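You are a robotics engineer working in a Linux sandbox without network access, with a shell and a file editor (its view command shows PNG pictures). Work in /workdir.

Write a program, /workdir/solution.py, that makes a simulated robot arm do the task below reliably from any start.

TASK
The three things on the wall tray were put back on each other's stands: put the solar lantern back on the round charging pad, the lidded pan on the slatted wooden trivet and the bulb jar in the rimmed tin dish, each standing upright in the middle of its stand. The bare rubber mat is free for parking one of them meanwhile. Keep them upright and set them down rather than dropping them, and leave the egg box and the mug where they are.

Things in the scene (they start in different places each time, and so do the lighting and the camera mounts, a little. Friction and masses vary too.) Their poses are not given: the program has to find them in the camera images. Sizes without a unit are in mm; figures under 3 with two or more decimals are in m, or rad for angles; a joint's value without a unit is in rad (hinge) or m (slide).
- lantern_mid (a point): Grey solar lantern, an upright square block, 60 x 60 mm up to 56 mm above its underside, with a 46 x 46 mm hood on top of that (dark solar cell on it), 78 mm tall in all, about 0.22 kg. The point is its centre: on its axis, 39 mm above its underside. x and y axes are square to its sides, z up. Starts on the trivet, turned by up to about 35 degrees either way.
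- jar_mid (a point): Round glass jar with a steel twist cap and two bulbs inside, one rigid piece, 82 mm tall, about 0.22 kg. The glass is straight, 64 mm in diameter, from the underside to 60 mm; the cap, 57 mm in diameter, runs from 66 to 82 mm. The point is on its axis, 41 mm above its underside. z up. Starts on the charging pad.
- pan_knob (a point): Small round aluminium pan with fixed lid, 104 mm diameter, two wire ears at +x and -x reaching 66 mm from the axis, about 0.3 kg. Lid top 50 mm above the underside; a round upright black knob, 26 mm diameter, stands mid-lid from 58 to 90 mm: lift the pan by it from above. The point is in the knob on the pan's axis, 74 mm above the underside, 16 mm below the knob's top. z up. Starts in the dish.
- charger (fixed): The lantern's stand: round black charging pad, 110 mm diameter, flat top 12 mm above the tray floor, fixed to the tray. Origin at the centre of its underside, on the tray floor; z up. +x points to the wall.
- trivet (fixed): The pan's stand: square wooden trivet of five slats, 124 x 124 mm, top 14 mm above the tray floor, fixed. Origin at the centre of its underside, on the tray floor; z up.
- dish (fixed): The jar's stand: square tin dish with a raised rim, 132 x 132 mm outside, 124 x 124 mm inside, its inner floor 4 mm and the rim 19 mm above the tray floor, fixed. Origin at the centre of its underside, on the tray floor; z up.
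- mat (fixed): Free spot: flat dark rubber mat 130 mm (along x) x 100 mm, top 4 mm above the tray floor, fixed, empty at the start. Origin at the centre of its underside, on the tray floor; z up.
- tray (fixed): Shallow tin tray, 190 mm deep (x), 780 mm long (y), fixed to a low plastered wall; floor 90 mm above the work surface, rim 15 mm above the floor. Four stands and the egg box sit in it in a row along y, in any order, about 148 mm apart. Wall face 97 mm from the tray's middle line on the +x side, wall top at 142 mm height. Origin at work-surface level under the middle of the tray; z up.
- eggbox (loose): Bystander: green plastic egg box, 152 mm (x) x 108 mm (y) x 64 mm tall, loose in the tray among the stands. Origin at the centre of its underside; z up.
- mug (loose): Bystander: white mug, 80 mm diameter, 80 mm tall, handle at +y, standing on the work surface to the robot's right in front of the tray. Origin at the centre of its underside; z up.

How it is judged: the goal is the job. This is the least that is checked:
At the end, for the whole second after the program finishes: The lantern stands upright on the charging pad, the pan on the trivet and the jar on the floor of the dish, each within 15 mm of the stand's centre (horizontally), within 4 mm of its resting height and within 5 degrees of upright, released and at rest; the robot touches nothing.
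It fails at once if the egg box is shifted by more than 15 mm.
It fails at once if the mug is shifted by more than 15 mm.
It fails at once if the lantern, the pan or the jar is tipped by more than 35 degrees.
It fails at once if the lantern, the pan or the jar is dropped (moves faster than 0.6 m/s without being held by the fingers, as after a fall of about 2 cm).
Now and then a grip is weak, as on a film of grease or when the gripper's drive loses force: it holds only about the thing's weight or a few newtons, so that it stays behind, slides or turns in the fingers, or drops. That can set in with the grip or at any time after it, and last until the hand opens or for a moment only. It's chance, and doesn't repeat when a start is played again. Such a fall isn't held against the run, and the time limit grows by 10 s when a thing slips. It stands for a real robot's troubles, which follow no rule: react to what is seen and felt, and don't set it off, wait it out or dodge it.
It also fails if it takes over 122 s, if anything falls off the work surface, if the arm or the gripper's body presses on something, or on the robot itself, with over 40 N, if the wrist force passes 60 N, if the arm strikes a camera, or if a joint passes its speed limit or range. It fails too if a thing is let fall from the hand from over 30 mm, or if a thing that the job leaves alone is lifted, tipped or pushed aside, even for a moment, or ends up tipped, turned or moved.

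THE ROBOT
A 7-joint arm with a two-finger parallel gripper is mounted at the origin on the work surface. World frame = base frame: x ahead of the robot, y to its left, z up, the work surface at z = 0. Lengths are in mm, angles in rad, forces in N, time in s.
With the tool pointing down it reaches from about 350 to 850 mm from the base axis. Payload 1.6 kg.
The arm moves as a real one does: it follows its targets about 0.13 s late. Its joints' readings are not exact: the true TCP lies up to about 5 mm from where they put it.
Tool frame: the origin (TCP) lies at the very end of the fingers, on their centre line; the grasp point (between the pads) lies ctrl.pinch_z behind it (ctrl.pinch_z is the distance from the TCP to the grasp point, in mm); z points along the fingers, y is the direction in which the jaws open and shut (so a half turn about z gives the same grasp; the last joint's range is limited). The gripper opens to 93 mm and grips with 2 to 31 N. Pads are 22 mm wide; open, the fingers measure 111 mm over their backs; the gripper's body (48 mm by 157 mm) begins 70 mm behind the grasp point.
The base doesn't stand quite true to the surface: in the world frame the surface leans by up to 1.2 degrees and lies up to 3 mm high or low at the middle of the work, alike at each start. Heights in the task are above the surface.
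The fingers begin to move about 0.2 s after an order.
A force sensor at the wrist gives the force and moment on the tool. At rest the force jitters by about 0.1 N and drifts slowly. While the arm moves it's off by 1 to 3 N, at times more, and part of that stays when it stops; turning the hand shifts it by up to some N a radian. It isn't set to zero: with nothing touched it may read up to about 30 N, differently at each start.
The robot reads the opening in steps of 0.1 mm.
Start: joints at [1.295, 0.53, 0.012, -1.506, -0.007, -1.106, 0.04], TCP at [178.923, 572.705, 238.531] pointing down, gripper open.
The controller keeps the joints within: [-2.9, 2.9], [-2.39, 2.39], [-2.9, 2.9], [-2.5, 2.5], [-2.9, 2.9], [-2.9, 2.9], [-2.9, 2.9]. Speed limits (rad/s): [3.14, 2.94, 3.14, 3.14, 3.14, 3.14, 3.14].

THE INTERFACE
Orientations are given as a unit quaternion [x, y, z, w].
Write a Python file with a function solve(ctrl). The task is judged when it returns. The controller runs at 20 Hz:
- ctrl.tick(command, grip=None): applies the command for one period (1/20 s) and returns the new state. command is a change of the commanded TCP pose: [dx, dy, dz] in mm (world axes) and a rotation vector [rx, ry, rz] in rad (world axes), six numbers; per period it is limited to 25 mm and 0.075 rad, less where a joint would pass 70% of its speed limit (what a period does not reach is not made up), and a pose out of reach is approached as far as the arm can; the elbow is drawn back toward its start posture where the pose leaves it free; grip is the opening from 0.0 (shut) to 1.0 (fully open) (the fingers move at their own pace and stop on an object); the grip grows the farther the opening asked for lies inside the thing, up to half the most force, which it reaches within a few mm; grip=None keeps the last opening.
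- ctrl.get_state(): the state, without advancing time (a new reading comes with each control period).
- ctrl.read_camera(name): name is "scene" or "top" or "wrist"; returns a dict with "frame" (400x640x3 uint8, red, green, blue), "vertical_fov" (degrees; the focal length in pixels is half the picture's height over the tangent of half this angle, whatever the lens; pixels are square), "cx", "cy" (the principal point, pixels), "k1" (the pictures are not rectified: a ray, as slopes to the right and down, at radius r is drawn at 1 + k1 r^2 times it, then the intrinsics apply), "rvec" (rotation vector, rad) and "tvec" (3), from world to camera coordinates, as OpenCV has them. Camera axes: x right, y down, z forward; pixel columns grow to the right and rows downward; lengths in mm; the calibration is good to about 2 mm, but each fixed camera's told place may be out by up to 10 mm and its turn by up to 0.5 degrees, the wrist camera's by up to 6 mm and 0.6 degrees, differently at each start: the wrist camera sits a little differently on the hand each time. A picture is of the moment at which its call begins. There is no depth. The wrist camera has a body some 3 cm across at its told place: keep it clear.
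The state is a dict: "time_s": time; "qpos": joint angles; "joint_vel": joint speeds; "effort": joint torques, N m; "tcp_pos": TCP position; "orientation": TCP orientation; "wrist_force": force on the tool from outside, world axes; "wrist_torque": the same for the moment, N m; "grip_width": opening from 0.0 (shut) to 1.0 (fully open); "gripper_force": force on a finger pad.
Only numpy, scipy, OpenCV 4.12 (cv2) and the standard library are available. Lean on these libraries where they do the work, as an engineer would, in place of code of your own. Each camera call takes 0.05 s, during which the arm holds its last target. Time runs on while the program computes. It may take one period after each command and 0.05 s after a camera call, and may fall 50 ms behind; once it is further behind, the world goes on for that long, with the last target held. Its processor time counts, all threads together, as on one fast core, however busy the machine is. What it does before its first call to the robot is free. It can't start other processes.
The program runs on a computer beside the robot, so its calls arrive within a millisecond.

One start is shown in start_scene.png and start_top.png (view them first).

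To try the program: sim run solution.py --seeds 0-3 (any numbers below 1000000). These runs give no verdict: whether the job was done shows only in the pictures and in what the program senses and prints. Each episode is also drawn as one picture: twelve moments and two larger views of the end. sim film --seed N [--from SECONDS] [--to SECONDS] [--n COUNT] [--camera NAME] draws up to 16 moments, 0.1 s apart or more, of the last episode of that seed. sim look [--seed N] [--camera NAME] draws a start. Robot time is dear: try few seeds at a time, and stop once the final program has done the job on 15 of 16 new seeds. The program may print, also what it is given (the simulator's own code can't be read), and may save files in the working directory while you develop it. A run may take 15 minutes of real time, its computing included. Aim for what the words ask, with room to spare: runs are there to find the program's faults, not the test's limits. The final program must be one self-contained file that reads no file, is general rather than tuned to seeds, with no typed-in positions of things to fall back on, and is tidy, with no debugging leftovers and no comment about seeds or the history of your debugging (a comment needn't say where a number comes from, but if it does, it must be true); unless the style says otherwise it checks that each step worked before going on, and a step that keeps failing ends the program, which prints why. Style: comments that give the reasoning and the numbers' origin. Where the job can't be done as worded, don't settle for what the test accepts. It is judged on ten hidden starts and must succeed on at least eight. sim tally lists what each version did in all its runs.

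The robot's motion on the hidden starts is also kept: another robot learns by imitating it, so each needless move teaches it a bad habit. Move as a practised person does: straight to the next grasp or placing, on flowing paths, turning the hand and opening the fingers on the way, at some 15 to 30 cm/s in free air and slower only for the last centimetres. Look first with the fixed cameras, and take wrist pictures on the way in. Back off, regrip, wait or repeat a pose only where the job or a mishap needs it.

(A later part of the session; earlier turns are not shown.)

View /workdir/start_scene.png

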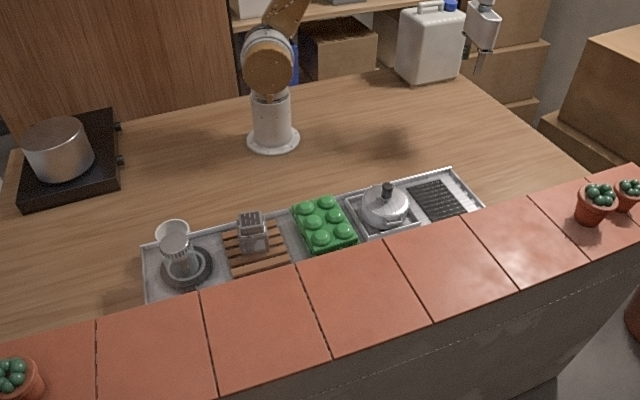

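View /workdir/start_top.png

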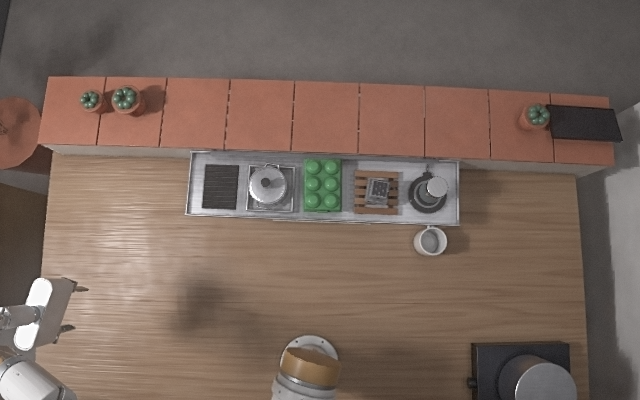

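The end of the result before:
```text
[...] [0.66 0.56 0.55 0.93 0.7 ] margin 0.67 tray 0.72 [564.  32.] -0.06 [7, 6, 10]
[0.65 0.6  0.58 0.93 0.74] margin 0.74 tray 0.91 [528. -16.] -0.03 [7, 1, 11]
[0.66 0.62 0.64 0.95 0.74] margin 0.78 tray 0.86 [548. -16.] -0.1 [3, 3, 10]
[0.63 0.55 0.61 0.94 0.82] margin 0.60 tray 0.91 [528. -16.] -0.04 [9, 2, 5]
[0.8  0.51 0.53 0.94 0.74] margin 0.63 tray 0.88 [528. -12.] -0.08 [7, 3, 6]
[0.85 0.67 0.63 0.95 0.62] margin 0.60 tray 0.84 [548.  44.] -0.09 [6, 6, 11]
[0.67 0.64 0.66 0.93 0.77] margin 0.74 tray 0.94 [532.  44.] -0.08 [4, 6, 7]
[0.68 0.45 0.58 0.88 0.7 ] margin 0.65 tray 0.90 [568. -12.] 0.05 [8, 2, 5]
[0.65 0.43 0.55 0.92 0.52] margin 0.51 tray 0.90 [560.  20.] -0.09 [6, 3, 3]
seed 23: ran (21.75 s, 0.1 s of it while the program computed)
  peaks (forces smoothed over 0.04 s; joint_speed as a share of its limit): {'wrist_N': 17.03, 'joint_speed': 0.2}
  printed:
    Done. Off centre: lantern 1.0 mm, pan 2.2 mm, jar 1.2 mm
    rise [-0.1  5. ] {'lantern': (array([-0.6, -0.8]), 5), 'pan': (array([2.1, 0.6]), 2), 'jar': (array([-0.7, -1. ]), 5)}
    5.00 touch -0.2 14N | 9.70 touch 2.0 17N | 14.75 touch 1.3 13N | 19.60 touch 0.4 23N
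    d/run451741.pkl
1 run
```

```bash
cd /workdir; cat solution.py tail.py inj.py > droptest.py; sim run droptest.py --seeds 2-3 | cut -c1-700 | grep -v drawn
```

```text
seed 2: ran (27.5 s, 2.45 s of it while the program computed)
  peaks (forces smoothed over 0.04 s; joint_speed as a share of its limit): {'wrist_N': 22.03, 'joint_speed': 0.41}
  printed:
    The lantern slipped in the fingers.
    Done. Off centre: lantern 1.4 mm, pan 0.5 mm, jar 1.2 mm
    rise [0.8 5.2] {'lantern': (array([ 0.5, -1.3]), 2), 'pan': (array([-0. , -0.5]), 9), 'jar': (array([ 0.8, -0.8]), 5)}
    4.36 sag [] -> 8.0 | 4.36 carry [lantern, mat] -> False | 4.71 rescue [lantern, mat] -> False | 7.90 find [lantern] -> None | 10.55 touch 3.8 10N | 14.90 touch 2.0 13N | 19.10 touch 2.3 29N | 25.25 touch -1.0 15N
    d/run478591.pkl
seed 3: ran (25.85 s, 0.1 s of it while the program computed)
  peaks (forces smoothed over 0.04 s; joint_speed as a share of its limit): {'wrist_N': 20.89, 'joint_speed': 0.24}
  printed:
    The pan slipped in the fingers.
    Done. Off centre: lantern 1.1 mm, pan 1.4 mm, jar 0.1 mm
    rise [1.  3.9] {'lantern': (array([-0.3,  1. ]), 3), 'pan': (array([1.2, 0.7]), 2), 'jar': (array([0. , 0.1]), 5)}
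    4.05 carry [pan, mat] -> False | 4.20 rescue [pan, mat] -> False | 5.05 find [pan] -> None | 7.65 touch 0.7 6N | 12.20 touch 2.5 13N | 18.40 touch 1.7 23N | 23.75 touch 0.8 12N
    d/run452151.pkl
2 run
```

```bash
cd /workdir; sim run solution.py --seeds 100-107; sim run solution.py --seeds 108-115
```

```text
seed 100: ran (21.86 s, 0.11 s of it while the program computed)
  peaks (forces smoothed over 0.04 s; joint_speed as a share of its limit): {'wrist_N': 18.27, 'joint_speed': 0.24}
  printed:
    Done. Off centre: lantern 0.7 mm, pan 2.5 mm, jar 1.2 mm
seed 101: ran (23.36 s, 0.11 s of it while the program computed)
  peaks (forces smoothed over 0.04 s; joint_speed as a share of its limit): {'wrist_N': 16.42, 'joint_speed': 0.36}
  printed:
    Done. Off centre: lantern 1.6 mm, pan 1.4 mm, jar 1.5 mm
seed 102: ran (26.56 s, 0.11 s of it while the program computed)
  peaks (forces smoothed over 0.04 s; joint_speed as a share of its limit): {'wrist_N': 17.5, 'joint_speed': 0.24}
  printed:
    The jar slipped in the fingers.
    Done. Off centre: lantern 0.6 mm, pan 1.3 mm, jar 1.3 mm
seed 103: ran (22.91 s, 0.11 s of it while the program computed)
  peaks (forces smoothed over 0.04 s; joint_speed as a share of its limit): {'wrist_N': 19.68, 'joint_speed': 0.23}
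  printed:
    Done. Off centre: lantern 1.5 mm, pan 1.0 mm, jar 0.7 mm
seed 104: ran (23.66 s, 0.11 s of it while the program computed)
  peaks (forces smoothed over 0.04 s; joint_speed as a share of its limit): {'wrist_N': 15.29, 'joint_speed': 0.2}
  printed:
    Done. Off centre: lantern 1.3 mm, pan 0.7 mm, jar 2.3 mm
seed 105: ran (24.21 s, 0.11 s of it while the program computed)
  peaks (forces smoothed over 0.04 s; joint_speed as a share of its limit): {'wrist_N': 17.24, 'joint_speed': 0.37}
  printed:
    Done. Off centre: lantern 1.6 mm, pan 1.8 mm, jar 0.6 mm
seed 106: ran (25.06 s, 0.11 s of it while the program computed)
  peaks (forces smoothed over 0.04 s; joint_speed as a share of its limit): {'wrist_N': 15.84, 'joint_speed': 0.37}
  printed:
    Done. Off centre: lantern 1.7 mm, pan 0.9 mm, jar 1.6 mm
seed 107: ran (24.14 s, 0.09 s of it while the program computed)
  peaks (forces smoothed over 0.04 s; joint_speed as a share of its limit): {'wrist_N': 15.85, 'joint_speed': 0.4}
  printed:
    Done. Off centre: lantern 1.2 mm, pan 1.3 mm, jar 2.1 mm
seed 100 drawn, picture: /workdir/pics/film_53_100.png
seed 101 drawn, picture: /workdir/pics/film_53_101.png
seed 102 drawn, picture: /workdir/pics/film_53_102.png
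seed 103 drawn, picture: /workdir/pics/film_53_103.png
seed 104 drawn, picture: /workdir/pics/film_53_104.png
seed 105 drawn, picture: /workdir/pics/film_53_105.png
seed 106 drawn, picture: /workdir/pics/film_53_106.png
seed 107 drawn, picture: /workdir/pics/film_53_107.png
8 run
seed 108: ran (21.82 s, 0.12 s of it while the program computed)
  peaks (forces smoothed over 0.04 s; joint_speed as a share of its limit): {'wrist_N': 18.38, 'joint_speed': 0.19}
  printed:
    Done. Off centre: lantern 1.2 mm, pan 1.2 mm, jar 0.3 mm
seed 109: ran (21.85 s, 0.1 s of it while the program computed)
  peaks (forces smoothed over 0.04 s; joint_speed as a share of its limit): {'wrist_N': 19.72, 'joint_speed': 0.34}
  printed:
    Done. Off centre: lantern 0.3 mm, pan 0.9 mm, jar 0.9 mm
seed 110: ran (22.92 s, 0.12 s of it while the program computed)
  peaks (forces smoothed over 0.04 s; joint_speed as a share of its limit): {'wrist_N': 17.05, 'joint_speed': 0.22}
  printed:
    Done. Off centre: lantern 1.2 mm, pan 2.1 mm, jar 1.7 mm
seed 111: ran (25.42 s, 0.12 s of it while the program computed)
  peaks (forces smoothed over 0.04 s; joint_speed as a share of its limit): {'wrist_N': 19.44, 'joint_speed': 0.43}
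  printed:
    Done. Off centre: lantern 0.9 mm, pan 1.9 mm, jar 0.9 mm
seed 112: ran (21.95 s, 0.1 s of it while the program computed)
  peaks (forces smoothed over 0.04 s; joint_speed as a share of its limit): {'wrist_N': 21.06, 'joint_speed': 0.22}
  printed:
    Done. Off centre: lantern 1.0 mm, pan 2.3 mm, jar 2.0 mm
seed 113: ran (22.8 s, 0.1 s of it while the program computed)
  peaks (forces smoothed over 0.04 s; joint_speed as a share of its limit): {'wrist_N': 23.75, 'joint_speed': 0.31}
  printed:
    Done. Off centre: lantern 1.4 mm, pan 1.8 mm, jar 2.0 mm
seed 114: ran (24.02 s, 0.12 s of it while the program computed)
  peaks (forces smoothed over 0.04 s; joint_speed as a share of its limit): {'wrist_N': 15.86, 'joint_speed': 0.2}
  printed:
    Done. Off centre: lantern 1.4 mm, pan 1.4 mm, jar 0.7 mm
seed 115: ran (25.37 s, 0.12 s of it while the program computed)
  peaks (forces smoothed over 0.04 s; joint_speed as a share of its limit): {'wrist_N': 22.21, 'joint_speed': 0.2}
  printed:
    The pan slipped in the fingers.
    Done. Off centre: lantern 0.7 mm, pan 1.8 mm, jar 1.5 mm
seed 108 drawn, picture: /workdir/pics/film_61_108.png
seed 109 drawn, picture: /workdir/pics/film_61_109.png
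seed 110 drawn, picture: /workdir/pics/film_61_110.png
seed 111 drawn, picture: /workdir/pics/film_61_111.png
seed 112 drawn, picture: /workdir/pics/film_61_112.png
seed 113 drawn, picture: /workdir/pics/film_61_113.png
seed 114 drawn, picture: /workdir/pics/film_61_114.png
seed 115 drawn, picture: /workdir/pics/film_61_115.png
8 run
```

```bash
cd /workdir; python3 - <<'E'
import cv2,glob,numpy as np
A=[];B=[]
for n in range(100,116):
    im=cv2.imread(glob.glob('pics/film_*_%d.png'%n)[0])
    A.append(cv2.putText(cv2.resize(im[790:990,730:1070],(480,282),interpolation=cv2.INTER_CUBIC),str(n),(5,270),0,.8,(0,255,255),2))
    B.append(cv2.resize(np.vstack([im[70:180,40:260],im[520:630,940:1160]]),(480,480),interpolation=cv2.INTER_CUBIC))
for f,I in(('v.png',A),('v2.png',B)):cv2.imwrite(f,np.vstack([np.hstack(I[i:i+4]) for i in range(0,16,4)]))
E
sim tally; grep -n -i -E "seed|debug|pickle|open\(" solution.py
```

View /workdir/v.png

View /workdir/v2.png

```text
version 1, probe.py: 2 runs, on seeds 0-1; peak wrist force 0 N, highest fall 0 mm, largest shift of a thing to be left alone 0 mm
version 2, probe.py: 6 runs, on seeds 0-5; peak wrist force 1 N, highest fall 0 mm, largest shift of a thing to be left alone 0 mm
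version 3, dev.py: 2 runs, on seeds 0-1; peak wrist force 22 N, highest fall 0 mm, largest shift of a thing to be left alone 0 mm
version 4, dev.py: 6 runs, on seeds 2-7; peak wrist force 22 N, highest fall 0 mm, largest shift of a thing to be left alone 0 mm
version 5, dev.py: 8 runs, on seeds 8-15; peak wrist force 22 N, highest fall 0 mm, largest shift of a thing to be left alone 0 mm
version 6, dev.py: 8 runs, on seeds 15-22; peak wrist force 23 N, highest fall 0 mm, largest shift of a thing to be left alone 0 mm
version 7, droptest.py: 4 runs, on seeds 1-4; peak wrist force 53 N, highest fall 70 mm, largest shift of a thing to be left alone 13 mm
version 8, dev.py: 6 runs, on seeds 23-28; peak wrist force 5 N, highest fall 0 mm, largest shift of a thing to be left alone 0 mm
version 9, dev.py: 1 runs, on seeds 23; peak wrist force 17 N, highest fall 0 mm, largest shift of a thing to be left alone 0 mm
version 10, droptest.py: 2 runs, on seeds 2-3; peak wrist force 22 N, highest fall 40 mm, largest shift of a thing to be left alone 0 mm
version 11, solution.py as it stands: 16 runs, on seeds 100-115; peak wrist force 24 N, highest fall 0 mm, largest shift of a thing to be left alone 0 mm
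```

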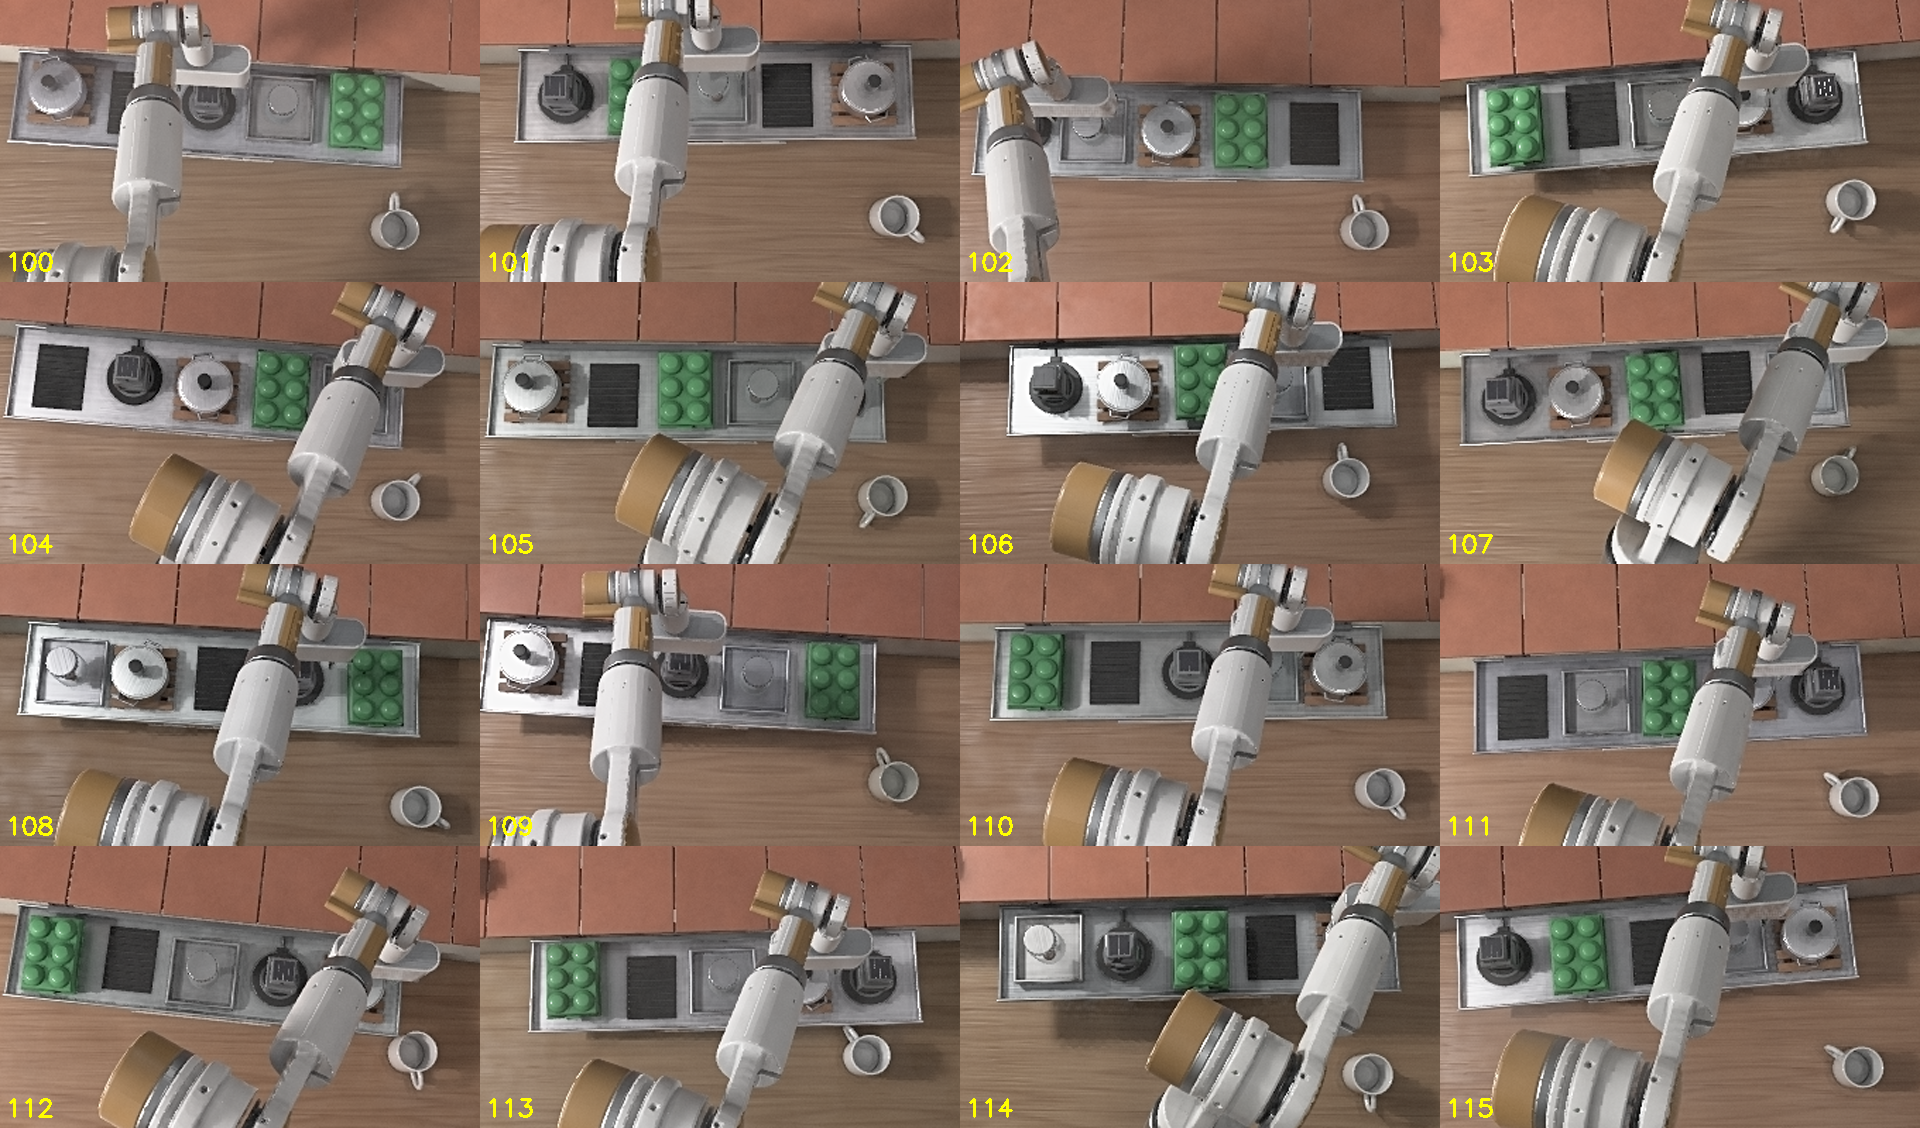

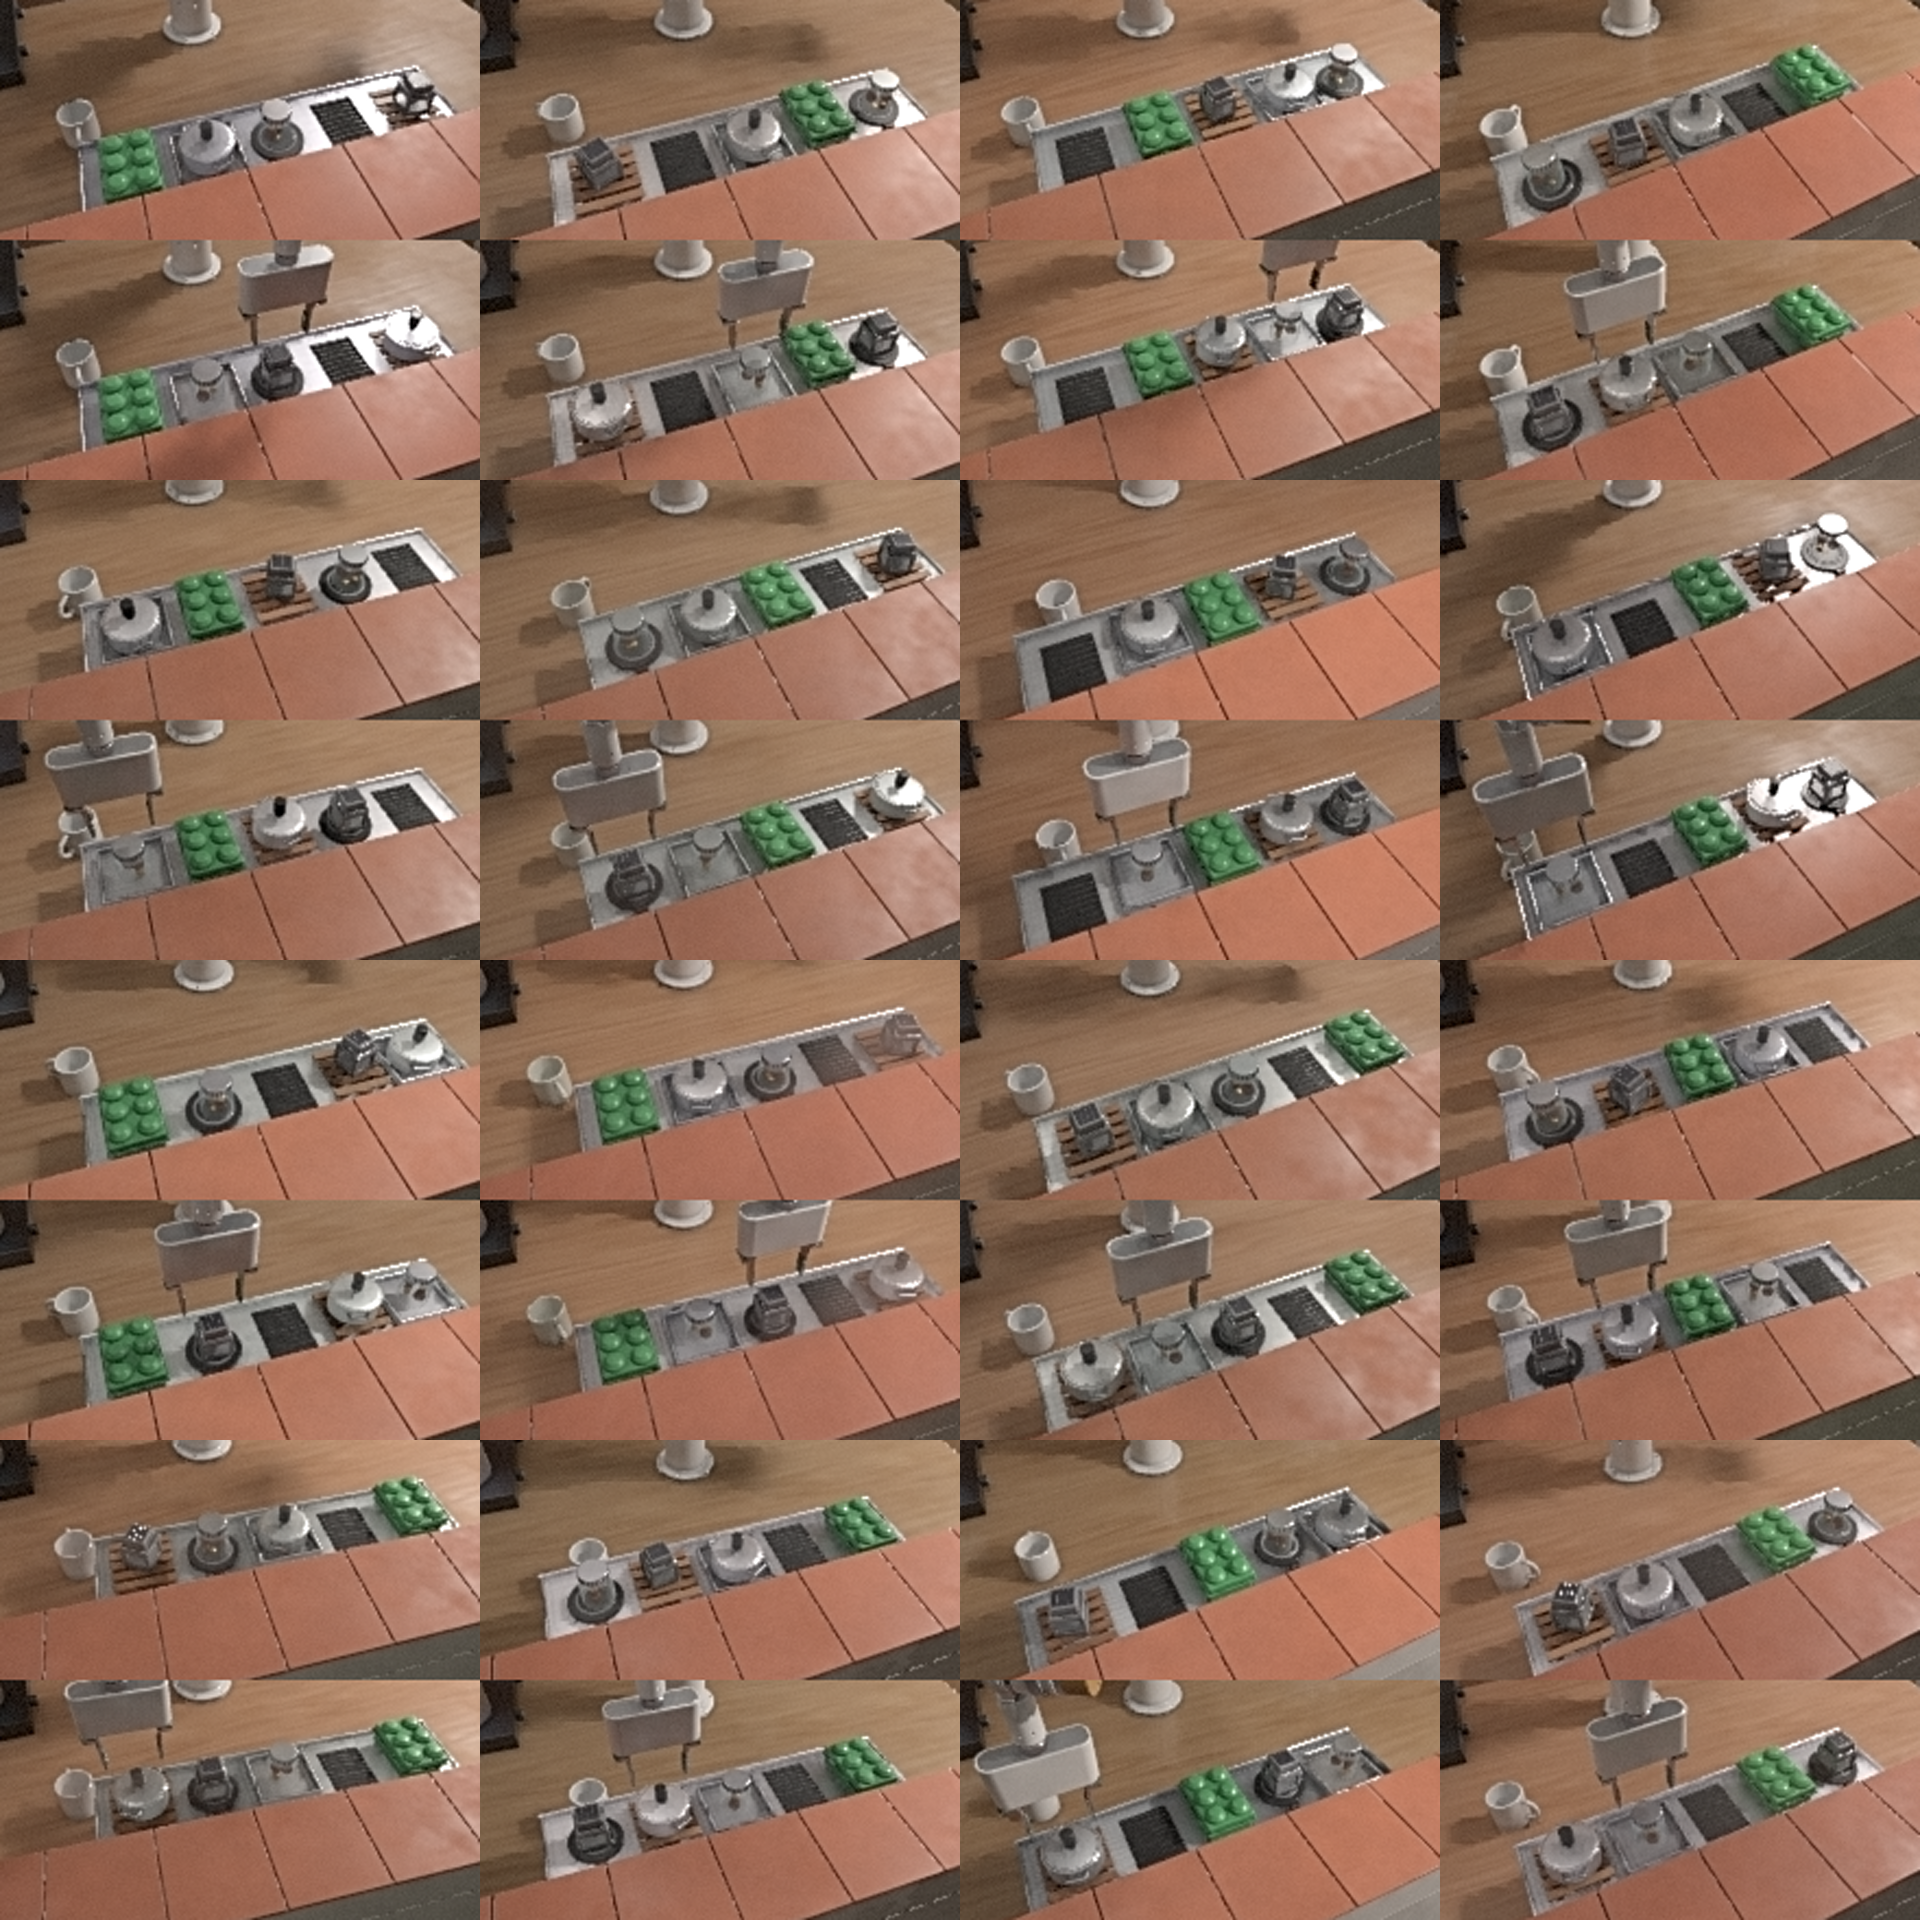

